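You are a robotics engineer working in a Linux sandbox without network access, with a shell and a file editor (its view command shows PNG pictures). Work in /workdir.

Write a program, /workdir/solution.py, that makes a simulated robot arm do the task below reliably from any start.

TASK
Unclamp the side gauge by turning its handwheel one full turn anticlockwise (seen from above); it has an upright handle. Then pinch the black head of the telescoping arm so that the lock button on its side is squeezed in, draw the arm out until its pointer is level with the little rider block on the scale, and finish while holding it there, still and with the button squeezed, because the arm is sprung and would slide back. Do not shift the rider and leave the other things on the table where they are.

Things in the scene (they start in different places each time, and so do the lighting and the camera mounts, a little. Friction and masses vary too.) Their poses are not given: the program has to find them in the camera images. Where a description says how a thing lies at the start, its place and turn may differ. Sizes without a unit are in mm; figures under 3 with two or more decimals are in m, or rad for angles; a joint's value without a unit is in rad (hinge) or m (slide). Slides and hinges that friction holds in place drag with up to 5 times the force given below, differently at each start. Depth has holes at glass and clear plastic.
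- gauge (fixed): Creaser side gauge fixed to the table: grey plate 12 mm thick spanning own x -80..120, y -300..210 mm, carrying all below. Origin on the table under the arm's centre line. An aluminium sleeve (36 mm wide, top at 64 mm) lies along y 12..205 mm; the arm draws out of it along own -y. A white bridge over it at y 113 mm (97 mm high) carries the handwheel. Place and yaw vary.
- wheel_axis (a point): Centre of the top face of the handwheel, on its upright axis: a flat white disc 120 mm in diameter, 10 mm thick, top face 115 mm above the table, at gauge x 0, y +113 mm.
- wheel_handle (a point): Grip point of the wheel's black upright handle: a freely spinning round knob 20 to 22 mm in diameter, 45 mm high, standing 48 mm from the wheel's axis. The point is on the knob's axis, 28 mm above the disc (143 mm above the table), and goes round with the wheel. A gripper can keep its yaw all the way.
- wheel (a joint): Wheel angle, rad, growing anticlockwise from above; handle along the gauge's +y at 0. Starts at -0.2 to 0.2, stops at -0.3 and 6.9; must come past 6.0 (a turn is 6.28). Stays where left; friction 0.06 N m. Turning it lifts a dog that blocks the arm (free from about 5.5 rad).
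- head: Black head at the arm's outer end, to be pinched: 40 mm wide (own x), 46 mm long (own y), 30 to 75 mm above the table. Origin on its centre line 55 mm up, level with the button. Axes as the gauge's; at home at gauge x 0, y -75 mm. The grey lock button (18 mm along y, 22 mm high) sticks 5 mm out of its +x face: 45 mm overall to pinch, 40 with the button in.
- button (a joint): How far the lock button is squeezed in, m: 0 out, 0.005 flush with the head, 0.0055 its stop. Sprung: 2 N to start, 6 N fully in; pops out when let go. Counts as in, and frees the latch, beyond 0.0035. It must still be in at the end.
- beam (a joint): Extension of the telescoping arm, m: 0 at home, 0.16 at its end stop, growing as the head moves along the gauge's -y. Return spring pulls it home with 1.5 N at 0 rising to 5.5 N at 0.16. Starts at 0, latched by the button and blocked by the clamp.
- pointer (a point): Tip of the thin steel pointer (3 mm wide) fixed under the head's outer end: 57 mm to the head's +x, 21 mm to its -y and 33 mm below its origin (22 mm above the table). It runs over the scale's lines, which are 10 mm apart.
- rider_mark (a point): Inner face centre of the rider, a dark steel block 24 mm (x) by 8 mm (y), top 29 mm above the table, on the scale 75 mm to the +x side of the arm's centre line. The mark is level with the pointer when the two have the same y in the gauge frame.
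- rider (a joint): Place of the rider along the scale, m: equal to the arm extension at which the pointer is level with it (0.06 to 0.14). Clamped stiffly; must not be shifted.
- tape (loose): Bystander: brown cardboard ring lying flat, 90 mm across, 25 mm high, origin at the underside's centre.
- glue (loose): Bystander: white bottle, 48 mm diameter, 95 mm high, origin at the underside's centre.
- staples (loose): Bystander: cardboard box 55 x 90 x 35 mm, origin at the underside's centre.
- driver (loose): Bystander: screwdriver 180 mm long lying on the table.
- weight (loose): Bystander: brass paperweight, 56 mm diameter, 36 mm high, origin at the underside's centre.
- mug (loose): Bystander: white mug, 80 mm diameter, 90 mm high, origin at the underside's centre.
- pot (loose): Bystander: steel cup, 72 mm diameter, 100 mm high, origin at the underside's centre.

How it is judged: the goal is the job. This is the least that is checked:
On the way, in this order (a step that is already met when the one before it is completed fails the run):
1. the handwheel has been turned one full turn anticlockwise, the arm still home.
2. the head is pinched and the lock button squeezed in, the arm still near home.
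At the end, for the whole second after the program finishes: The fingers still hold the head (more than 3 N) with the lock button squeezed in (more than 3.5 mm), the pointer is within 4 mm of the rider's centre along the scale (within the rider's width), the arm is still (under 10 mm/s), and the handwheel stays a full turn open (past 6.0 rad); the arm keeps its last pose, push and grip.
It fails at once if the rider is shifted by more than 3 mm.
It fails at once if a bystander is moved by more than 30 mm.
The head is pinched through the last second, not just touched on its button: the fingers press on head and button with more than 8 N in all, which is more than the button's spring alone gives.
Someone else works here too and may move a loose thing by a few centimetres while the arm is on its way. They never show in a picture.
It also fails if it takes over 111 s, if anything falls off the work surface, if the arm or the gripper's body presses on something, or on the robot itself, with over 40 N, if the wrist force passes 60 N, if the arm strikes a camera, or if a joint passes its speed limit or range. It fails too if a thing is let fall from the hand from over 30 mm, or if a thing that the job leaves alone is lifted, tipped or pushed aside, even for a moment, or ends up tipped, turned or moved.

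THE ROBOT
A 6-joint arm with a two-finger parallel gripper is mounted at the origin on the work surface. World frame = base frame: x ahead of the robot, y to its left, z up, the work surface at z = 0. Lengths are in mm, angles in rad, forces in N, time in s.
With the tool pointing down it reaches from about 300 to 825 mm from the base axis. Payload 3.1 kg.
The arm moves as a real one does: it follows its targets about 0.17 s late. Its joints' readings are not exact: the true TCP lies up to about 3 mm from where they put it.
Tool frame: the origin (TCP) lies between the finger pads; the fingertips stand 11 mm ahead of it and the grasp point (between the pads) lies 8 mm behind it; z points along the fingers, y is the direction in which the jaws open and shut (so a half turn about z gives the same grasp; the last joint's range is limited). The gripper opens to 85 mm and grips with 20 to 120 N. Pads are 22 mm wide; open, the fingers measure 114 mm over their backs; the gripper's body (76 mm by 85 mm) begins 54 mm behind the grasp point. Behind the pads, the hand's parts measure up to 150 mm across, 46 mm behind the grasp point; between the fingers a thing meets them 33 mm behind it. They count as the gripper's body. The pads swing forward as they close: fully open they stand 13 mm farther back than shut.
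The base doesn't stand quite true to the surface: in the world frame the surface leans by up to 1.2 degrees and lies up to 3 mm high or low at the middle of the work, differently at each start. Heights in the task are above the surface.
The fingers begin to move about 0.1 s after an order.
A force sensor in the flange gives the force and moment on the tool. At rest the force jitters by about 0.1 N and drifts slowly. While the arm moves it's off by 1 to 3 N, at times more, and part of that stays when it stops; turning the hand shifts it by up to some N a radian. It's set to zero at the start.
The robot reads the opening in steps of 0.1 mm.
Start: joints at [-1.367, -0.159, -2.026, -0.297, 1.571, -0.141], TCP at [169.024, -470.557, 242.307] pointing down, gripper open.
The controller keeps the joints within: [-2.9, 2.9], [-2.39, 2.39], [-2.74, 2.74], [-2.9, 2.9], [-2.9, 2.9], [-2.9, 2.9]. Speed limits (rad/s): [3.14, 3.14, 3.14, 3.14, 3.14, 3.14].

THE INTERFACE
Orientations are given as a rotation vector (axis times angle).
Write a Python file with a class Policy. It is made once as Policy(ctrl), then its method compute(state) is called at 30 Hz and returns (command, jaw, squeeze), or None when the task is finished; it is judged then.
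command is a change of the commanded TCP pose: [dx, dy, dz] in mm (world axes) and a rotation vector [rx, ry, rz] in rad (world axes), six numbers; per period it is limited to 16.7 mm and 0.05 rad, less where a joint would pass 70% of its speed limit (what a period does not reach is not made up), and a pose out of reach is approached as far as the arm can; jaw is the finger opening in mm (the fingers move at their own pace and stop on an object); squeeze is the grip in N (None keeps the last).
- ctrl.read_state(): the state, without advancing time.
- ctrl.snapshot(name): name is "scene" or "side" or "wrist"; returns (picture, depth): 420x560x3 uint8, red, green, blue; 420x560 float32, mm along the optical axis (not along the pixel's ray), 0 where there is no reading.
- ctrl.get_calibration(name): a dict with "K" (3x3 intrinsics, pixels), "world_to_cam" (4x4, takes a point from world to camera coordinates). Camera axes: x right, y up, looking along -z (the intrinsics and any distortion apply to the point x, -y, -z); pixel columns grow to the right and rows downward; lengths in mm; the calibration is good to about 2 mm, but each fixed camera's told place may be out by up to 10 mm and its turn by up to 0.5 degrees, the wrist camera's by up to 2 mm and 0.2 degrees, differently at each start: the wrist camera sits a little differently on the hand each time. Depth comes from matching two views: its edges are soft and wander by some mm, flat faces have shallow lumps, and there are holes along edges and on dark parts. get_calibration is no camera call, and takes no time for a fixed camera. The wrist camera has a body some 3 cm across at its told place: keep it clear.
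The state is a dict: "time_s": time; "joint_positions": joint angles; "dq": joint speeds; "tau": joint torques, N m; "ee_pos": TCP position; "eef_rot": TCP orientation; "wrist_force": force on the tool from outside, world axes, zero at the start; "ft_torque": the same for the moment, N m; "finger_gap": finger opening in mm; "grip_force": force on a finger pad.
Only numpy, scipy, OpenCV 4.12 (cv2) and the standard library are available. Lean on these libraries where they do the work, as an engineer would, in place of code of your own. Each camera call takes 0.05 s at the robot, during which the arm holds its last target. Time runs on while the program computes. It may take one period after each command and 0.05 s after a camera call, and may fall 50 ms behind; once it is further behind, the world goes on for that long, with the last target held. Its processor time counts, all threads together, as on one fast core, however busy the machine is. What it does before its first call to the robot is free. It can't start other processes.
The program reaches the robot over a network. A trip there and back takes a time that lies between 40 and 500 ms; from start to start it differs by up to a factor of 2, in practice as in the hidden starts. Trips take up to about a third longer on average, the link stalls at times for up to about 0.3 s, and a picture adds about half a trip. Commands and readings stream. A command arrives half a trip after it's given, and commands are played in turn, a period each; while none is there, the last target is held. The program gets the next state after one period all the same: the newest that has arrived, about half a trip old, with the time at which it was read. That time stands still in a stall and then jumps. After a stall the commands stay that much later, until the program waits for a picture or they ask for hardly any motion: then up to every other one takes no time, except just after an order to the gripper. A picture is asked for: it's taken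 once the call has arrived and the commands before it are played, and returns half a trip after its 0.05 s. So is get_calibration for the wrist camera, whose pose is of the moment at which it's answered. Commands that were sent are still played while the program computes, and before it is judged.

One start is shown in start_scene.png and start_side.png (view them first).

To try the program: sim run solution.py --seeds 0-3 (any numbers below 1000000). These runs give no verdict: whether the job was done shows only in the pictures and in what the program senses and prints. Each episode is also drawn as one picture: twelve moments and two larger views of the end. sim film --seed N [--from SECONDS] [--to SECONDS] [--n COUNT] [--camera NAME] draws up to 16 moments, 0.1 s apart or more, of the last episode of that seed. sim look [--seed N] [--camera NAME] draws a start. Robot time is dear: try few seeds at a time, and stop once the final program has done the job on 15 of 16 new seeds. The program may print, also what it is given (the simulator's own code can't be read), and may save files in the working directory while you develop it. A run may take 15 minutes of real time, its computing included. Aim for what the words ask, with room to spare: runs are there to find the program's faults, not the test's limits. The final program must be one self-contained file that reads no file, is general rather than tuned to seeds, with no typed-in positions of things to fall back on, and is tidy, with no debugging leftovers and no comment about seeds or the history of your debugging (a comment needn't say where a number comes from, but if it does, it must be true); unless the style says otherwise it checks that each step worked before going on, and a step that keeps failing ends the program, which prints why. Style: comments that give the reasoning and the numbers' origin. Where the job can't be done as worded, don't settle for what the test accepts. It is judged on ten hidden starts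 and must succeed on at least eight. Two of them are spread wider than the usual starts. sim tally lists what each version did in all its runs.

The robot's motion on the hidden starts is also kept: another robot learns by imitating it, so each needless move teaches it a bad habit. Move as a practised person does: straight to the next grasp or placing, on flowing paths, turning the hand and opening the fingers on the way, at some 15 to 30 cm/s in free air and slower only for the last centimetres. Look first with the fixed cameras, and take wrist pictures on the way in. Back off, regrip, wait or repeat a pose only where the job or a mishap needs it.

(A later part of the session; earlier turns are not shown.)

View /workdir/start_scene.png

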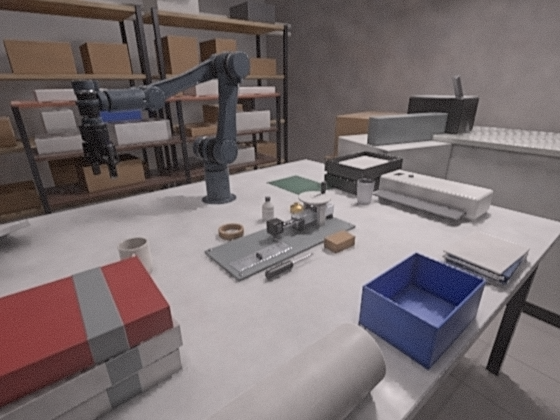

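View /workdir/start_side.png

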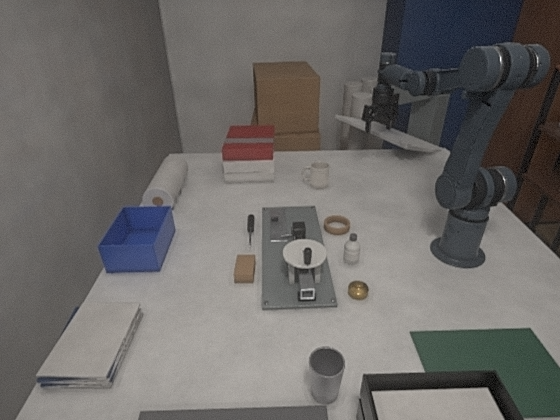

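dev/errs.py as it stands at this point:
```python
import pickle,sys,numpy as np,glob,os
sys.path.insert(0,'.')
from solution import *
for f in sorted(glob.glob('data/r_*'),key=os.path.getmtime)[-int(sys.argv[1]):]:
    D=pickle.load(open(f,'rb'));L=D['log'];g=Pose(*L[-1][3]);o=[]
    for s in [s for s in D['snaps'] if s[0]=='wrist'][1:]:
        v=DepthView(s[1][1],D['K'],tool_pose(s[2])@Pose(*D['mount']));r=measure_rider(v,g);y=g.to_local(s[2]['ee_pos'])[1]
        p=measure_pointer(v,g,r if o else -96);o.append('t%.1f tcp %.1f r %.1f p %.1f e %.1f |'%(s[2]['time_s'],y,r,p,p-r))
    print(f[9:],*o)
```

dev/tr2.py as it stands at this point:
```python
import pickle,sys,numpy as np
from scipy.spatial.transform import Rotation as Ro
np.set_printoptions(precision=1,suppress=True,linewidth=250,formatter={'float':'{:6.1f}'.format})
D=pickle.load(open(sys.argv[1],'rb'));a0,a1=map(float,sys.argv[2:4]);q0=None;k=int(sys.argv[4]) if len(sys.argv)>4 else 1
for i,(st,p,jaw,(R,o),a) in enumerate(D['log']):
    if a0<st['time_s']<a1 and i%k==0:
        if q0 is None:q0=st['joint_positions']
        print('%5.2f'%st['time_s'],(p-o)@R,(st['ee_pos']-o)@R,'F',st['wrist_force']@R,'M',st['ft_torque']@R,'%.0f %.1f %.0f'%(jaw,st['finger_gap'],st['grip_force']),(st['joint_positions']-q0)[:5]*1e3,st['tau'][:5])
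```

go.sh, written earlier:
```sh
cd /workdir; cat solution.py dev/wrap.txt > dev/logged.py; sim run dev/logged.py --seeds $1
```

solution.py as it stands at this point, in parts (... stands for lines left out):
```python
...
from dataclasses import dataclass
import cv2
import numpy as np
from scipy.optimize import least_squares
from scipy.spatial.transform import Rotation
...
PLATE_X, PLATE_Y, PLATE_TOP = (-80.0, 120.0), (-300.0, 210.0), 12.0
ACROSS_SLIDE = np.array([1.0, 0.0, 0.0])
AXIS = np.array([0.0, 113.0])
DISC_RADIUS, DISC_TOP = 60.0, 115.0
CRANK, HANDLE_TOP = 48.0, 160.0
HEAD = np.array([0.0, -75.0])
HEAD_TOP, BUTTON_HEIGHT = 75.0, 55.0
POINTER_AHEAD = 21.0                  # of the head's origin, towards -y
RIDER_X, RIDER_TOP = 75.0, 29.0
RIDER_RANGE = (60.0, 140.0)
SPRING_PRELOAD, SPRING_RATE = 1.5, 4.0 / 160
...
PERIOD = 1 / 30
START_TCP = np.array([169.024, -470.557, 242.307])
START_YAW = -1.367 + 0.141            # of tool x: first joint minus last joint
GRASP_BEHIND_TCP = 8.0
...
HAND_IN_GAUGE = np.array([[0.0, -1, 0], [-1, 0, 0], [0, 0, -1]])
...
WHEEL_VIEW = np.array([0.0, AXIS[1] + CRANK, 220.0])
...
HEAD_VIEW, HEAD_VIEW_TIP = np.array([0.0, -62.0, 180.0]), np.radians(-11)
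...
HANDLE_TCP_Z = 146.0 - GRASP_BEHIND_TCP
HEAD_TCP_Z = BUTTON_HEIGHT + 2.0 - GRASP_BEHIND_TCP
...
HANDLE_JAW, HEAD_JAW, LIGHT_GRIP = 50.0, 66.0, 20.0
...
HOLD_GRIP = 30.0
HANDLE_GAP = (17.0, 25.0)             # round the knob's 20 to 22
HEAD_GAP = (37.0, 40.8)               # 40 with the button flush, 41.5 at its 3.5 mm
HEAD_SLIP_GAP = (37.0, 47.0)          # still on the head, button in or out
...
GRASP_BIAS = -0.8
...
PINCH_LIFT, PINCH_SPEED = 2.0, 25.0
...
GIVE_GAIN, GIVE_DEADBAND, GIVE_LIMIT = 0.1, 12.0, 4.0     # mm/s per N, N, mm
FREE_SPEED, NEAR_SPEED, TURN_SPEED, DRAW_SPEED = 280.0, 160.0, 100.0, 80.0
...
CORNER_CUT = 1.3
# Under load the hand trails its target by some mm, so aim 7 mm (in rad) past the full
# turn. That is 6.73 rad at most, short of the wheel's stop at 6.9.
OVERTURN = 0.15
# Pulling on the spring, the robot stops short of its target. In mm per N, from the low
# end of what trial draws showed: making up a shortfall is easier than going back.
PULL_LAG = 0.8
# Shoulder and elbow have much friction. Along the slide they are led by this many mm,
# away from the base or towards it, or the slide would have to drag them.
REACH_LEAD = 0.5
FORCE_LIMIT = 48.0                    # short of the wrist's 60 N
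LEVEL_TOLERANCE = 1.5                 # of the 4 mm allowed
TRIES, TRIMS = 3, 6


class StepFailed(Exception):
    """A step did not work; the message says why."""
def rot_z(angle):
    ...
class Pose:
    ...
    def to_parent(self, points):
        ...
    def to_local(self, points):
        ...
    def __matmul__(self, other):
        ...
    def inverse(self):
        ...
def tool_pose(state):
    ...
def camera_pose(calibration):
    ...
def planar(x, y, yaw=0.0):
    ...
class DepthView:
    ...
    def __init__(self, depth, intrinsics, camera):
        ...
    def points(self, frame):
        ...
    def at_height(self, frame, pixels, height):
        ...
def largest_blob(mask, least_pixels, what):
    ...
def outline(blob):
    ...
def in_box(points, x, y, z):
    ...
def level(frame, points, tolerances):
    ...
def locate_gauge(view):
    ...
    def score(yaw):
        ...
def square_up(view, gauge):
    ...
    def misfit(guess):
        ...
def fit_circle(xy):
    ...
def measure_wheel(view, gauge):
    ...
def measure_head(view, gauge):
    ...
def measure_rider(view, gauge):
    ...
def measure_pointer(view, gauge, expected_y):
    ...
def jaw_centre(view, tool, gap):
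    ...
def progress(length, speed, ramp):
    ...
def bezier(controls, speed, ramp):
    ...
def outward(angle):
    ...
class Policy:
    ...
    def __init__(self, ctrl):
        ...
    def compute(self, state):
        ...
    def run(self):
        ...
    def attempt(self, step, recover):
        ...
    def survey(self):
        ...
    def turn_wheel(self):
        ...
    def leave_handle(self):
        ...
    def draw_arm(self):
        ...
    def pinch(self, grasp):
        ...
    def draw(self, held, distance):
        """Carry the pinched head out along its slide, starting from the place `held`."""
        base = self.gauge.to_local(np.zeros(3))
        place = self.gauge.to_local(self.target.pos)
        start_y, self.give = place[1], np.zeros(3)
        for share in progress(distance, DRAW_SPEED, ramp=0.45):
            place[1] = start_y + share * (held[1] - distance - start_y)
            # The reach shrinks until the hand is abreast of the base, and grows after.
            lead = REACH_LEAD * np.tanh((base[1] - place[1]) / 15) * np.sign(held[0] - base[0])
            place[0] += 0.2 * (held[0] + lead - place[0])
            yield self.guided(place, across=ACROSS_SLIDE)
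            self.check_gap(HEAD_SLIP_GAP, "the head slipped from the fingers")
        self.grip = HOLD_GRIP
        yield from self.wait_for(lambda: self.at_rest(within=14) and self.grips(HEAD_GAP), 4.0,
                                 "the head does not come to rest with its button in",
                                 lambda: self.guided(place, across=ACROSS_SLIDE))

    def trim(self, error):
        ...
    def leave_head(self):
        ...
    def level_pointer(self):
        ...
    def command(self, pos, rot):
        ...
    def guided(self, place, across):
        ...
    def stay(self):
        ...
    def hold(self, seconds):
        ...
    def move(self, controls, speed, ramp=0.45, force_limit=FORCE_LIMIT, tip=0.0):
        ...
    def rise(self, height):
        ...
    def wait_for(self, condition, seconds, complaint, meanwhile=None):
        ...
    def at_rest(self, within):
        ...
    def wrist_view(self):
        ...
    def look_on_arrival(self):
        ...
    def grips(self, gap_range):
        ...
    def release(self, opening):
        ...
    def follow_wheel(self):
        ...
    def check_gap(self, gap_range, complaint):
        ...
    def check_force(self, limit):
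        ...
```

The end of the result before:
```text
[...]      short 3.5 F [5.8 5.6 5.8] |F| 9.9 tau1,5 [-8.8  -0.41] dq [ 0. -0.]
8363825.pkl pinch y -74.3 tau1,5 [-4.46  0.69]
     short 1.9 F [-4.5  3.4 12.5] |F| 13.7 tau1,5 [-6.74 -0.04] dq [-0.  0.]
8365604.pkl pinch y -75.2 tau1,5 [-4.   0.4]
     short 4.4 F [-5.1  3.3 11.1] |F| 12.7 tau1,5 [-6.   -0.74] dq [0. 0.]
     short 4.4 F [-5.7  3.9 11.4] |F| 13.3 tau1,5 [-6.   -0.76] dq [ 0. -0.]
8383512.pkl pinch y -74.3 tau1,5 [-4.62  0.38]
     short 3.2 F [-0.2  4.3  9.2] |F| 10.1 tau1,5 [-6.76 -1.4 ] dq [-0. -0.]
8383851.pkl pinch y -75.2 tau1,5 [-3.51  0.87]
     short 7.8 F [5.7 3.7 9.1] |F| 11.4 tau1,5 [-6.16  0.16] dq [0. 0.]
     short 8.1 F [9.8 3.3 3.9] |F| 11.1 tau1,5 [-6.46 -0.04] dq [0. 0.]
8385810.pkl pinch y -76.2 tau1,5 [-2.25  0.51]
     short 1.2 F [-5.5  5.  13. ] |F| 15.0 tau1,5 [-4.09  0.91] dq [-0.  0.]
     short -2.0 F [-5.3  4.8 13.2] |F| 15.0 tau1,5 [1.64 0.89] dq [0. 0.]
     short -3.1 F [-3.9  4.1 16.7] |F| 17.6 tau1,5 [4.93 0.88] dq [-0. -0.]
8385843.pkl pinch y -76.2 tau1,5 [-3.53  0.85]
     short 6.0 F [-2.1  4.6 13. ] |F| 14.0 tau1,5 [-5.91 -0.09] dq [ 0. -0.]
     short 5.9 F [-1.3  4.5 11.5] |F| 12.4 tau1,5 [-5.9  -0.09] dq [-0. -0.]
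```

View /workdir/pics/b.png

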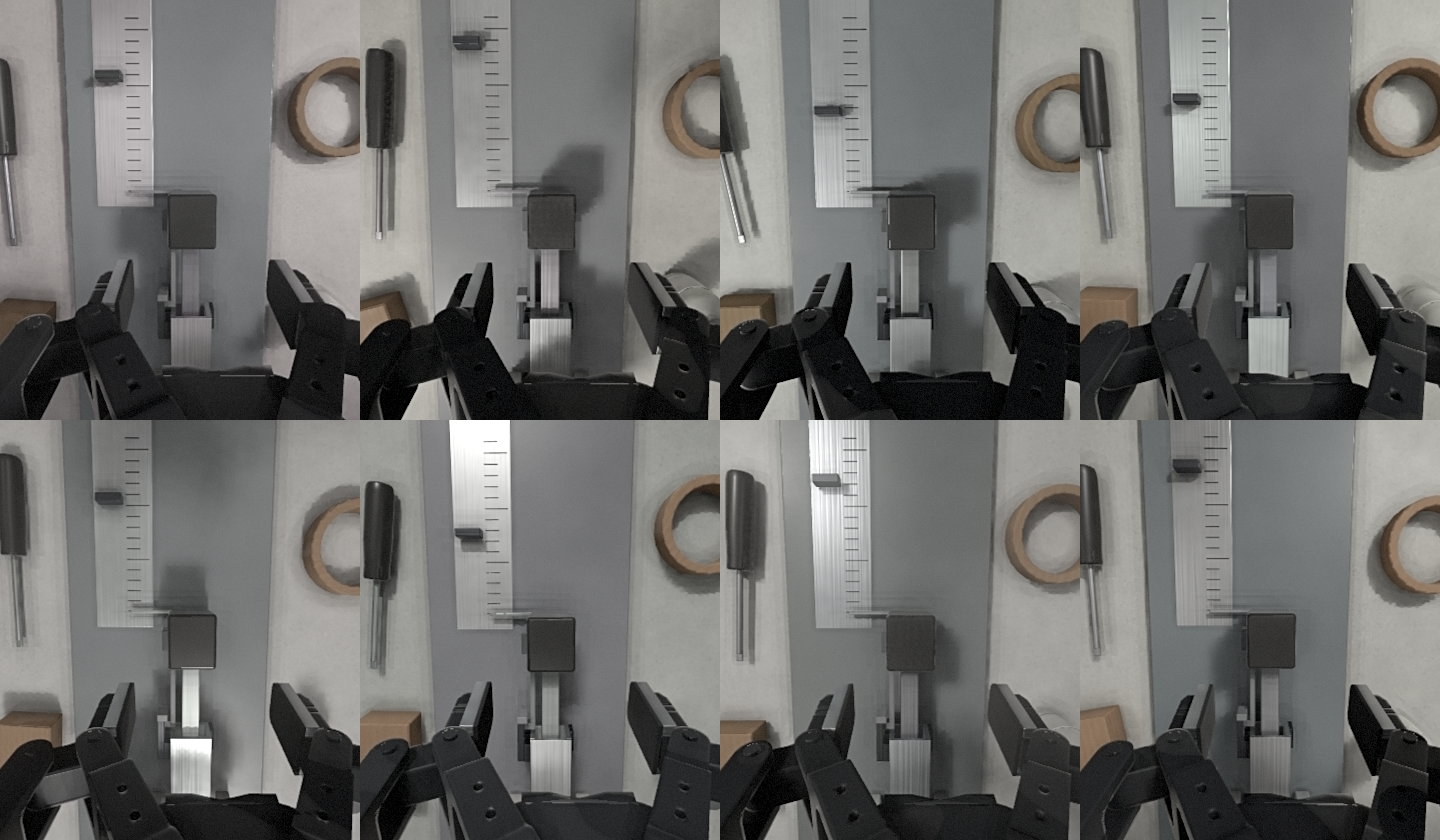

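```bash
cd /workdir; python3 - <<'E'
s=open('solution.py').read()
def rep(a,b):
    global s
    assert s.count(a)==1,a
    s=s.replace(a,b)
a=s.index("# Shoulder and elbow have");b=s.index("FORCE_LIMIT = ")
s=s[:a]+s[b:]
a=s.index("        base = self.gauge.to_local(np.zeros(3))");b=s.index("            yield self.guided(place, across=ACROSS_SLIDE)\n            self.check_gap")
s=s[:a]+'''        place = self.gauge.to_local(self.target.pos)
        start_y, self.give = place[1], np.zeros(3)
        for share in progress(distance, DRAW_SPEED, ramp=0.45):
            place[1] = start_y + share * (held[1] - distance - start_y)
            # The pinch has pulled the hand onto the slide's true line: ease the target there too.
            place[0] += 0.2 * (held[0] - place[0])
'''+s[b:]
open('solution.py','w').write(s)
E
for s in 0-0 3-4 12-12; do bash dev/go.sh $s | grep -v -e printed -e drawn & done; wait; python3 dev/sum.py 4; python3 dev/errs.py 4
```

```text
seed 12: ran (20.04 s)
  peaks (forces smoothed over 0.04 s; joint_speed as a share of its limit): {'wrist_N': 42.16, 'joint_speed': 0.27}
    Done: holding the pointer 0.2 mm from the rider's centre.
    /workdir/data/r_218422967.pkl gauge [632. -18.  -0.] -11.4 wheel 6.43 gap 39.647999999999996 grip 31 F [11.8  4.8  4.3] q6max 1.88 pics 5
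1 run
seed 3: ran (21.02 s)
  peaks (forces smoothed over 0.04 s; joint_speed as a share of its limit): {'wrist_N': 21.37, 'joint_speed': 0.27}
    Done: holding the pointer 0.1 mm from the rider's centre.
    /workdir/data/r_218423388.pkl gauge [569.  38.  -2.] 2.5 wheel 6.36 gap 39.647999999999996 grip 32 F [6.1 5.  4.7] q6max 1.77 pics 4
seed 4: ran (19.68 s)
  peaks (forces smoothed over 0.04 s; joint_speed as a share of its limit): {'wrist_N': 30.07, 'joint_speed': 0.28}
    Done: holding the pointer 0.2 mm from the rider's centre.
    /workdir/data/r_218423199.pkl gauge [581. -50.  -1.] -14.5 wheel 6.46 gap 39.766 grip 32 F [-2.3  7.   8. ] q6max 1.89 pics 5
2 run
seed 0: ran (20.23 s)
  peaks (forces smoothed over 0.04 s; joint_speed as a share of its limit): {'wrist_N': 41.56, 'joint_speed': 0.28}
    Done: holding the pointer 0.2 mm from the rider's centre.
    /workdir/data/r_218424461.pkl gauge [577. -52.   3.] -16.9 wheel 6.30 gap 39.529999999999994 grip 37 F [17.3  4.3 -2.3] q6max 1.91 pics 5
1 run
r_218422967.pkl wheel 32 [-22.  -6.  23.] pinch 17 [-8.  2. 16.] draw 42 [-29.   3.  30.] end cmd [  -0.3 -158.9   52.1] meas [   0.6 -150.8   51.7] maxgap 39.88399999999999 hold y -75.2
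      n wrist 4 signed err 0.2 short 8.1 Fy 3.4 ext 74
r_218423199.pkl wheel 22 [-12.  -2.  19.] pinch 20 [-8.  2. 18.] draw 30 [-18.   3.  24.] end cmd [   0.3 -192.2   51.6] meas [   0.5 -183.2   51.5] maxgap 39.88399999999999 hold y -76.5
      n wrist 4 signed err -0.2 short 9.0 Fy 4.7 ext 105
r_218423388.pkl wheel 20 [-10.   4.  17.] pinch 22 [21.  3. -8.] draw 22 [20.  4. -7.] end cmd [   1. -213.   51.] meas [   1.  -209.4   51.5] maxgap 39.766 hold y -74.6
      n wrist 3 signed err -0.1 short 3.6 Fy 5.6 ext 133
r_218424461.pkl wheel 19 [-10.   0.  16.] pinch 35 [-24.   2.  25.] draw 44 [-31.   3.  31.] end cmd [   0.6 -196.1   52.4] meas [   0.3 -192.2   51.8] maxgap 39.88399999999999 hold y -74.3
      n wrist 4 signed err -0.2 short 3.9 Fy 5.2 ext 117
8422967.pkl t12.6 tcp -64.1 r -170.8 p -94.6 e 76.2 | t16.8 tcp -146.3 r -170.4 p -165.6 e 4.8 | t18.1 tcp -150.8 r -170.2 p -170.0 e 0.2 |
8423199.pkl t12.0 tcp -62.0 r -201.6 p -94.9 e 106.7 | t16.5 tcp -177.7 r -201.0 p -195.4 e 5.6 | t17.8 tcp -183.2 r -200.8 p -201.0 e -0.2 |
8423388.pkl t13.3 tcp -61.9 r -229.3 p -94.8 e 134.5 | t19.0 tcp -209.4 r -229.0 p -229.2 e -0.1 |
8424461.pkl t12.2 tcp -62.4 r -212.2 p -95.7 e 116.5 | t16.9 tcp -190.4 r -213.2 p -211.6 e 1.6 | t18.3 tcp -192.2 r -213.2 p -213.4 e -0.2 |
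```

```bash
cd /workdir; python3 dev/tr2.py data/r_218424461.pkl 13.9 16.4 2 | cut -c1-84,109-220; echo; python3 dev/tr2.py data/r_218422967.pkl 14.3 16.4 2 | cut -c1-84,109-220
```

```text
13.97 [  -0.8  -75.0   51.0] [  -0.5  -74.2   50.4] F [   6.3   -0.8    2.4] M [   02 1 [   0.0    0.0    0.0    0.0    0.0] [  -4.2  -15.4    7.8   -6.5    0.7]
14.04 [  -0.8  -75.0   51.0] [   0.0  -74.2   51.0] F [   8.9   -0.1    2.0] M [   0 2 [  -0.2   -0.3    0.4   -1.0    0.6] [  -4.6  -17.4    7.7   -5.6    0.7]
14.11 [  -0.8  -75.0   51.0] [   0.1  -74.3   51.1] F [   9.0    0.4    2.4] M [   0 2 [  -0.4   -0.5    0.5   -1.1    1.0] [  -5.0  -19.8    7.6   -4.3    0.5]
14.18 [  -0.8  -75.0   51.0] [   0.2  -74.3   51.3] F [   9.2    0.9    3.9] M [   0 2 [  -0.7   -0.6    0.6   -1.2    1.7] [  -5.0  -21.5    7.5   -2.9    0.4]
14.25 [  -0.8  -75.0   51.0] [   0.3  -74.3   51.5] F [   3.0    1.1   11.6] M [   0 7 [  -0.8   -0.9    0.7   -1.1    1.6] [  -5.2  -22.0    7.5   -2.2    0.4]
14.32 [  -0.4  -75.1   51.0] [   0.2  -74.4   51.5] F [  -4.6    1.0   17.7] M [   0 19 [  -0.7   -1.3    0.4   -0.9    1.5] [  -5.4  -22.1    7.5   -2.0    0.4]
14.38 [  -0.2  -75.7   51.1] [   0.2  -74.4   51.5] F [  -3.0    0.8   16.2] M [   0 19 [  -0.7   -1.3    0.4   -1.0    1.4] [  -5.4  -22.1    7.5   -2.0    0.4]
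14.44 [  -0.1  -77.3   51.1] [   0.2  -74.4   51.5] F [  -3.0    0.8   16.2] M [   0 19 [  -0.7   -1.3    0.4   -1.0    1.4] [  -5.4  -22.1    7.5   -2.0    0.4]
14.51 [   0.0  -80.1   51.2] [   0.2  -74.4   51.5] F [  -3.3    0.9   16.5] M [   0 19 [  -0.7   -1.3    0.4   -1.0    1.4] [  -5.4  -22.1    7.5   -2.0    0.4]
14.57 [   0.1  -84.1   51.2] [   0.2  -74.4   51.5] F [  -3.0    0.5   16.7] M [   0 19 [  -0.7   -1.3    0.4   -1.0    1.4] [  -5.4  -22.1    7.5   -1.9    0.4]
14.62 [   0.1  -89.0   51.2] [   0.2  -74.4   51.5] F [  -3.1    0.4   16.1] M [   0 19 [  -0.7   -1.3    0.4   -1.0    1.4] [  -5.4  -21.8    7.7   -1.9    0.4]
14.69 [   0.1  -94.2   51.3] [   0.2  -74.4   51.5] F [  -3.2    0.5   16.3] M [   0 19 [  -0.7   -1.3    0.4   -1.0    1.4] [  -5.7  -20.7    8.9   -1.7    0.4]
14.75 [   0.2  -99.5   51.3] [   0.2  -74.4   51.5] F [  -3.3    0.4   16.3] M [   0 19 [  -0.7   -1.3    0.4   -1.0    1.4] [  -5.9  -20.0    9.9   -1.5    0.4]
14.84 [   0.2 -104.8   51.4] [   0.2  -75.3   51.5] F [  -5.4    1.1   17.4] M [   0 19 [  -2.3   -1.4    0.3   -0.9    1.5] [  -6.3  -19.8   10.5   -1.2    0.4]
14.90 [   0.2 -110.1   51.4] [   0.2  -76.7   51.5] F [  -8.5    1.2   19.3] M [   0 19 [  -4.8   -1.4    0.2   -0.8    1.5] [  -6.7  -20.3   10.3   -1.2    0.4]
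14.98 [   0.1 -115.4   51.5] [   0.3  -80.1   51.5] F [ -15.9    1.9   23.3] M [   0 20 [ -10.8   -1.7   -0.1   -0.5    1.4] [  -7.0  -21.4    9.4   -1.2    0.4]
15.03 [   0.1 -120.8   51.6] [   0.3  -82.9   51.5] F [ -20.5    1.5   26.8] M [   0 21 [ -15.7   -1.8   -0.4   -0.3    1.3] [  -7.1  -22.1    8.7   -1.3    0.3]
15.12 [  -0.1 -126.1   51.7] [   0.4  -88.6   51.4] F [ -25.9    2.1   30.7] M [   0 22 [ -25.7   -2.1   -0.6    0.7    1.2] [  -6.9  -21.5    8.8   -2.2    0.3]
15.18 [  -0.2 -131.4   51.8] [   0.4  -93.0   51.4] F [ -23.8    2.4   29.8] M [   0 21 [ -33.4   -2.5   -1.2    0.6    1.2] [  -6.7  -21.6    8.7   -2.2    0.3]
15.24 [  -0.3 -136.7   52.0] [   0.4  -98.2   51.4] F [ -23.2    2.8   28.9] M [   0 21 [ -42.6   -2.8   -1.6    0.6    1.1] [  -6.6  -21.8    8.7   -2.2    0.3]
15.32 [  -0.4 -142.0   52.1] [   0.4 -104.1   51.4] F [ -23.4    2.0   28.6] M [   0 21 [ -53.1   -3.0   -2.0    0.6    1.1] [  -6.5  -22.0    8.7   -2.2    0.2]
15.38 [  -0.5 -147.3   52.2] [   0.4 -109.4   51.4] F [ -22.3    1.7   27.9] M [   0 21 [ -62.5   -3.0   -2.2    0.6    1.1] [  -6.4  -22.4    8.6   -2.1    0.2]
15.45 [  -0.6 -152.6   52.3] [   0.4 -114.8   51.5] F [ -20.3    3.3   26.9] M [   0 20 [ -71.9   -3.0   -2.3    0.6    1.1] [  -6.3  -23.0    8.5   -2.0    0.1]
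15.52 [  -0.7 -157.9   52.4] [   0.4 -120.1   51.5] F [ -18.8    2.0   24.7] M [   0 20 [ -81.2   -2.9   -2.3    0.6    1.2] [  -6.2  -23.7    8.4   -1.7    0.1]
15.56 [  -0.8 -163.2   52.5] [   0.4 -123.4   51.5] F [ -15.9    1.9   23.1] M [   0 20 [ -87.1   -2.8   -2.3    0.5    1.2] [  -6.2  -24.0    8.4   -1.6    0.1]
15.65 [  -0.8 -168.5   52.6] [   0.3 -130.6   51.5] F [  -8.3    2.4   17.6] M [   0 19 [ -99.8   -2.6   -2.0    0.4    1.4] [  -6.3  -24.2    9.0   -1.2    0.0]
15.72 [  -0.8 -173.8   52.6] [   0.3 -135.8   51.6] F [  -1.9    3.4   13.6] M [   0 19 [-109.0   -2.3   -1.8    0.2    1.7] [  -6.5  -23.9    9.7   -0.8   -0.0]
15.78 [  -0.8 -179.1   52.6] [   0.2 -140.9   51.6] F [   6.4    3.7    7.4] M [   0 19 [-118.1   -2.0   -1.5   -0.0    2.1] [  -6.8  -23.4   10.7   -0.4   -0.0]
15.82 [  -0.8 -184.1   52.6] [   0.2 -143.4   51.6] F [  10.6    3.2    4.6] M [   0 20 [-122.6   -1.8   -1.4   -0.2    2.3] [  -7.0  -23.0   11.4   -0.2   -0.1]
15.92 [  -0.8 -188.3   52.6] [   0.1 -150.7   51.7] F [  25.7    3.9   -5.8] M [   0 21 [-136.0   -1.3   -0.9   -0.6    3.8] [  -7.7  -21.2   13.8    0.5   -0.5]
15.96 [  -0.7 -191.5   52.6] [   0.0 -153.6   51.8] F [  31.3    4.0   -9.7] M [   0 22 [-141.4   -1.0   -0.6   -0.7    4.7] [  -8.3  -20.2   13.6    0.9   -0.7]
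16.05 [  -0.5 -193.4   52.6] [  -0.0 -160.2   51.9] F [  39.2    3.4  -18.7] M [   0 23 [-153.3   -0.3    0.9    0.5    6.0] [  -9.0  -19.1   13.8    0.4   -1.1]
16.11 [  -0.4 -194.2   52.5] [  -0.0 -164.5   51.9] F [  39.5    3.9  -18.5] M [   0 23 [-160.9    0.5    2.3    1.2    6.3] [  -9.4  -19.4   13.8    0.4   -1.1]
16.18 [  -0.2 -194.4   52.5] [   0.0 -169.6   51.9] F [  39.2    4.0  -18.3] M [   0 23 [-169.8    1.7    3.9    1.9    6.4] [  -9.4  -19.5   13.9    0.4   -1.2]
16.23 [  -0.1 -194.4   52.5] [   0.0 -174.0   51.9] F [  38.9    4.2  -18.2] M [   0 23 [-177.3    2.7    5.5    2.5    6.5] [  -9.5  -19.4   13.9    0.4   -1.2]
16.31 [   0.0 -194.4   52.4] [   0.0 -179.3   51.9] F [  38.2    3.3  -17.3] M [   0 23 [-186.4    4.1    7.5    3.3    6.5] [  -9.5  -19.3   14.1    0.4   -1.3]
16.37 [   0.2 -194.4   52.4] [   0.1 -182.8   51.9] F [  37.4    3.4  -16.7] M [   0 23 [-192.3    5.1    9.0    3.9    6.5] [  -9.4  -19.1   14.2    0.3   -1.3]

14.32 [  -0.8  -75.0   51.0] [  -0.6  -75.2   50.2] F [   0.9    0.8    2.4] M [  -04 1 [   0.0    0.0    0.0    0.0    0.0] [  -3.7  -18.7    8.1   -6.5    0.8]
14.39 [  -0.8  -75.0   51.0] [   0.0  -75.1   50.8] F [   3.5    0.7    3.5] M [  -0 2 [  -0.1   -0.3    0.5   -1.3    0.6] [  -3.6  -21.0    8.0   -5.5    0.8]
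14.46 [  -0.8  -75.0   51.0] [   0.2  -75.1   51.1] F [   4.4    0.5    4.3] M [  -0 2 [  -0.2   -0.5    0.7   -1.5    0.8] [  -3.5  -23.6    7.9   -4.3    0.8]
14.53 [  -0.8  -75.0   51.0] [   0.3  -75.2   51.3] F [   3.9    0.8    5.1] M [  -0 3 [  -0.2   -0.7    0.8   -1.6    0.8] [  -3.5  -25.1    7.6   -3.0    0.9]
14.60 [  -0.8  -75.0   51.0] [   0.5  -75.2   51.5] F [   3.9    0.8    6.0] M [  -0 4 [  -0.2   -0.9    1.0   -1.7    0.9] [  -3.5  -25.5    7.6   -2.5    0.9]
14.66 [  -0.4  -75.1   51.0] [   0.4  -75.2   51.6] F [   1.4    0.8   10.3] M [  -0 20 [  -0.1   -1.1    0.9   -1.5    0.7] [  -3.5  -25.5    7.6   -2.4    0.9]
14.73 [  -0.1  -75.7   51.0] [   0.4  -75.2   51.5] F [   1.6    0.5    9.7] M [  -0 20 [  -0.2   -1.1    0.9   -1.6    0.8] [  -3.5  -25.5    7.6   -2.3    0.9]
14.79 [   0.1  -77.3   51.0] [   0.4  -75.2   51.5] F [   1.6    0.9   10.1] M [  -0 20 [  -0.2   -1.0    0.9   -1.6    0.8] [  -3.5  -25.5    7.6   -2.3    0.9]
14.85 [   0.2  -80.2   51.0] [   0.4  -75.2   51.5] F [   1.5    0.7    9.7] M [  -0 20 [  -0.2   -1.1    0.9   -1.6    0.8] [  -3.5  -25.5    7.6   -2.3    0.9]
14.93 [   0.3  -84.2   51.0] [   0.4  -75.2   51.5] F [   1.4    0.7    9.8] M [  -0 20 [  -0.1   -1.0    0.9   -1.6    0.7] [  -3.5  -25.4    7.7   -2.3    0.9]
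14.95 [   0.3  -89.1   51.0] [   0.4  -75.2   51.5] F [   1.7    0.5    9.9] M [  -0 20 [  -0.1   -1.0    0.9   -1.6    0.7] [  -3.5  -25.1    7.9   -2.2    0.9]
15.03 [   0.4  -94.4   51.0] [   0.4  -75.2   51.5] F [   1.5    0.7    9.6] M [  -0 20 [  -0.1   -1.0    0.9   -1.6    0.7] [  -4.0  -23.2    9.8   -1.9    0.9]
15.12 [   0.4  -99.7   51.0] [   0.4  -75.2   51.5] F [   0.8    2.2   10.3] M [   0 20 [  -0.5   -1.1    0.9   -1.5    1.6] [  -4.3  -21.9   11.5   -1.6    0.6]
15.19 [   0.4 -105.1   51.0] [   0.4  -75.2   51.5] F [   0.8    1.6   10.2] M [   0 20 [  -0.5   -1.1    0.9   -1.5    1.6] [  -4.4  -21.7   11.9   -1.4    0.6]
15.25 [   0.4 -110.4   51.0] [   0.4  -75.2   51.5] F [   0.5    1.5   10.0] M [   0 20 [  -0.5   -1.1    0.9   -1.5    1.7] [  -4.4  -22.0   11.8   -1.4    0.6]
15.32 [   0.4 -115.7   51.0] [   0.4  -75.2   51.5] F [   0.4    3.1   10.6] M [   0 20 [  -0.7   -1.1    0.8   -1.5    2.1] [  -6.6  -22.7   11.4   -1.5    0.6]
15.40 [   0.4 -121.1   51.0] [   0.5  -80.0   51.5] F [  -8.4    3.5   15.5] M [   0 21 [  -8.6   -1.4    0.5   -1.2    2.8] [  -4.6  -23.6   10.7   -1.6    0.3]
15.46 [   0.4 -126.4   51.1] [   0.6  -84.3   51.5] F [ -14.7    4.0   20.2] M [   0 22 [ -15.5   -1.6    0.3   -1.0    2.8] [  -5.6  -24.1   10.2   -1.7    0.3]
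15.51 [   0.4 -131.8   51.1] [   0.6  -87.9   51.4] F [ -20.2    4.5   22.6] M [   0 22 [ -21.4   -1.8    0.1   -0.9    2.8] [  -6.0  -24.4    9.9   -1.7    0.3]
15.59 [   0.3 -137.1   51.2] [   0.7  -94.6   51.4] F [ -25.9    4.5   26.9] M [   0 23 [ -32.0   -2.1   -0.1   -0.7    2.6] [  -5.7  -24.7    9.6   -1.8    0.3]
15.67 [   0.2 -142.3   51.3] [   0.7 -100.6   51.4] F [ -29.5    3.7   30.2] M [   0 24 [ -41.6   -2.2   -0.2   -0.6    2.5] [  -5.6  -24.7    9.7   -1.8    0.4]
15.70 [   0.1 -146.8   51.5] [   0.7 -103.2   51.4] F [ -29.7    3.4   29.9] M [   0 24 [ -45.8   -2.2   -0.2   -0.6    2.3] [  -5.4  -24.7    9.8   -1.8    0.4]
15.79 [  -0.0 -150.3   51.6] [   0.8 -110.3   51.4] F [ -29.6    4.7   30.2] M [   0 24 [ -57.0   -2.3   -0.2   -0.6    2.1] [  -5.7  -24.3   10.5   -1.6    0.4]
15.87 [  -0.1 -152.6   51.7] [   0.8 -116.2   51.4] F [ -28.2    4.3   29.5] M [   0 23 [ -66.5   -2.2   -0.1   -0.7    2.2] [  -5.5  -24.1   11.3   -1.4    0.4]
15.93 [  -0.2 -153.8   51.8] [   0.8 -120.8   51.4] F [ -24.8    4.5   28.1] M [   0 23 [ -74.0   -2.2    0.1   -0.8    2.3] [  -5.5  -23.9   12.1   -1.1    0.5]
15.99 [  -0.3 -154.1   51.9] [   0.8 -126.1   51.4] F [ -20.1    4.9   25.7] M [   0 23 [ -82.5   -2.1    0.3   -1.0    2.7] [  -5.5  -23.8   13.0   -0.8    0.5]
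16.06 [  -0.3 -154.1   52.0] [   0.7 -131.3   51.5] F [ -13.5    4.3   22.6] M [   0 22 [ -90.9   -1.9    0.5   -1.3    2.9] [  -5.4  -23.8   14.0   -0.4    0.5]
16.12 [  -0.3 -154.1   52.0] [   0.7 -136.0   51.5] F [  -6.4    4.3   18.9] M [   0 21 [ -98.5   -1.7    0.9   -1.5    3.2] [  -5.4  -23.8   14.9    0.1    0.5]
16.20 [  -0.3 -154.1   52.1] [   0.7 -140.2   51.5] F [   0.9    4.5   15.0] M [   0 21 [-105.7   -1.5    1.1   -1.8    4.2] [  -5.5  -24.1   15.7    0.5    0.2]
16.24 [  -0.3 -154.1   52.1] [   0.7 -142.1   51.6] F [   3.2    5.0   13.2] M [   0 21 [-108.7   -1.4    1.3   -1.8    4.6] [  -5.6  -24.5   14.8    0.7    0.1]
16.32 [  -0.3 -154.1   52.1] [   0.7 -144.7   51.6] F [   4.9    5.1   12.7] M [   0 32 [-112.9   -1.2    1.7   -1.8    4.6] [  -5.7  -25.2   14.9    1.1    0.1]
```

```bash
cd /workdir; python3 - <<'E'
s=open('solution.py').read()
def rep(a,b):
    global s
    assert s.count(a)==1,a
    s=s.replace(a,b)
rep("FORCE_LIMIT = 48.0 ","""# Where the slide runs nearly square to the robot's reach, shoulder and elbow stick, and
# trial draws dragged them along with up to 45 N. So any change of reach is overdone by
# this factor, up to these limits (mm inward, outward), to let their motors do the work.
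REACH_GAIN, REACH_LEAD = 7.0, (-1.6, 0.9)
FORCE_LIMIT = 52.0 """)
a=s.index("        place = self.gauge.to_local(self.target.pos)\n        start_y");b=s.index("            yield self.guided(place, across=ACROSS_SLIDE)\n            self.check_gap")
s=s[:a]+'''        base = self.gauge.to_local(np.zeros(3))
        place = self.gauge.to_local(self.target.pos)
        start_y, lead, self.give = place[1], 0.0, np.zeros(3)
        for share in progress(distance, DRAW_SPEED, ramp=0.45):
            y = start_y + share * (held[1] - distance - start_y)
            reach_before, reach = np.hypot(held[0] - base[0], np.array([place[1], y]) - base[1])
            lead = np.clip(lead + REACH_GAIN * (reach - reach_before), *REACH_LEAD)
            # The pinch has pulled the hand onto the slide's true line: ease the target there too.
            x = held[0] + lead * np.sign(held[0] - base[0])
            place[:2] = place[0] + 0.4 * (x - place[0]), y
'''+s[b:]
open('solution.py','w').write(s)
E
for s in 0-0 3-4 12-12; do bash dev/go.sh $s | grep -v -e printed -e drawn & done; wait; bash dev/go.sh 7-8 | grep -v -e printed -e drawn; python3 dev/sum.py 6; python3 dev/errs.py 6
```

```text
seed 0: ran (18.94 s)
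  peaks (forces smoothed over 0.04 s; joint_speed as a share of its limit): {'wrist_N': 23.24, 'joint_speed': 0.28}
    Done: holding the pointer 0.7 mm from the rider's centre.
    /workdir/data/r_218480822.pkl gauge [577. -52.   3.] -16.9 wheel 6.30 gap 39.647999999999996 grip 33 F [5.7 4.2 7. ] q6max 1.91 pics 4
1 run
seed 12: ran (20.04 s)
  peaks (forces smoothed over 0.04 s; joint_speed as a share of its limit): {'wrist_N': 30.27, 'joint_speed': 0.27}
    Done: holding the pointer 0.2 mm from the rider's centre.
    /workdir/data/r_218481334.pkl gauge [632. -18.  -0.] -11.4 wheel 6.43 gap 39.647999999999996 grip 32 F [-3.7  4.7  9.6] q6max 1.88 pics 5
1 run
seed 3: ran (21.02 s)
  peaks (forces smoothed over 0.04 s; joint_speed as a share of its limit): {'wrist_N': 19.33, 'joint_speed': 0.27}
    Done: holding the pointer 0.3 mm from the rider's centre.
    /workdir/data/r_218482227.pkl gauge [569.  38.  -2.] 2.5 wheel 6.36 gap 39.647999999999996 grip 32 F [3.1 5.  6.1] q6max 1.77 pics 4
seed 4: ran (19.68 s)
  peaks (forces smoothed over 0.04 s; joint_speed as a share of its limit): {'wrist_N': 22.71, 'joint_speed': 0.28}
    Done: holding the pointer 0.0 mm from the rider's centre.
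    /workdir/data/r_218481328.pkl gauge [581. -50.  -1.] -14.5 wheel 6.46 gap 39.766 grip 30 F [-12.    7.   13.3] q6max 1.89 pics 5
2 run
seed 7: ran (18.71 s)
  peaks (forces smoothed over 0.04 s; joint_speed as a share of its limit): {'wrist_N': 20.13, 'joint_speed': 0.3}
    Done: holding the pointer 1.1 mm from the rider's centre.
    /workdir/data/r_218497228.pkl gauge [503. 155.   3.] -9.6 wheel 6.29 gap 39.647999999999996 grip 31 F [-0.5  2.8 12.5] q6max 2.17 pics 4
seed 8: ran (20.82 s)
  peaks (forces smoothed over 0.04 s; joint_speed as a share of its limit): {'wrist_N': 20.21, 'joint_speed': 0.29}
    Done: holding the pointer 0.2 mm from the rider's centre.
    /workdir/data/r_218499451.pkl gauge [585. 163.  -2.] 9.5 wheel 6.31 gap 39.766 grip 30 F [-9.1  5.4 13.4] q6max 1.82 pics 5
2 run
r_218480822.pkl wheel 19 [-10.   0.  16.] pinch 24 [-13.   2.  20.] draw 18 [-8.  2. 16.] end cmd [   1.1 -194.4   51.7] meas [   0.4 -191.7   51.7] maxgap 39.88399999999999 hold y -74.3
      n wrist 3 signed err 0.7 short 2.7 Fy 5.0 ext 117
r_218481334.pkl wheel 32 [-22.  -6.  23.] pinch 16 [-4.  2. 15.] draw 19 [-7.  3. 18.] end cmd [   1.3 -158.9   51.3] meas [   0.7 -151.3   51.6] maxgap 39.766 hold y -75.2
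      n wrist 4 signed err -0.2 short 7.6 Fy 3.3 ext 74
r_218481328.pkl wheel 22 [-12.  -2.  19.] pinch 19 [-8.  2. 18.] draw 23 [-11.   3.  20.] end cmd [   1.2 -191.4   51.7] meas [   0.6 -183.1   51.4] maxgap 39.88399999999999 hold y -76.5
      n wrist 4 signed err -0.0 short 8.3 Fy 4.7 ext 105
r_218482227.pkl wheel 20 [-10.   4.  17.] pinch 12 [9. 1. 8.] draw 10 [4. 5. 7.] end cmd [   1.4 -213.    51. ] meas [   1.1 -209.8   51.4] maxgap 39.766 hold y -74.6
      n wrist 3 signed err -0.3 short 3.2 Fy 5.6 ext 133
r_218497228.pkl wheel 18 [-8. -2. 15.] pinch 20 [-8.  2. 18.] draw 19 [-5.  3. 18.] end cmd [  -1.  -151.6   51.5] meas [   0.7 -150.1   52.3] maxgap 39.88399999999999 hold y -74.3
      n wrist 3 signed err -1.1 short 1.6 Fy 4.4 ext 74
r_218499451.pkl wheel 16 [-7.  0. 15.] pinch 21 [21. -0.  0.] draw 18 [-8.  5. 15.] end cmd [   2.2 -165.7   51.2] meas [   1.6 -161.5   51.6] maxgap 39.766 hold y -75.2
      n wrist 4 signed err -0.2 short 4.1 Fy 4.6 ext 85
8480822.pkl t12.2 tcp -62.4 r -212.2 p -95.7 e 116.5 | t16.9 tcp -191.7 r -213.4 p -212.7 e 0.7 |
8481334.pkl t12.6 tcp -64.1 r -170.8 p -94.6 e 76.2 | t16.8 tcp -146.5 r -170.6 p -165.8 e 4.8 | t18.1 tcp -151.3 r -170.3 p -170.4 e -0.2 |
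8481328.pkl t12.0 tcp -62.0 r -201.6 p -94.9 e 106.7 | t16.5 tcp -178.7 r -201.0 p -196.3 e 4.8 | t17.8 tcp -183.1 r -200.8 p -200.9 e -0.0 |
8482227.pkl t13.3 tcp -61.9 r -229.3 p -94.8 e 134.5 | t19.0 tcp -209.8 r -229.3 p -229.7 e -0.3 |
8497228.pkl t12.7 tcp -62.3 r -169.7 p -95.1 e 74.6 | t16.8 tcp -150.0 r -170.1 p -171.2 e -1.1 |
8499451.pkl t13.3 tcp -62.6 r -180.8 p -95.3 e 85.6 | t17.6 tcp -159.5 r -181.5 p -179.5 e 2.0 | t18.9 tcp -161.5 r -181.1 p -181.3 e -0.2 |
```

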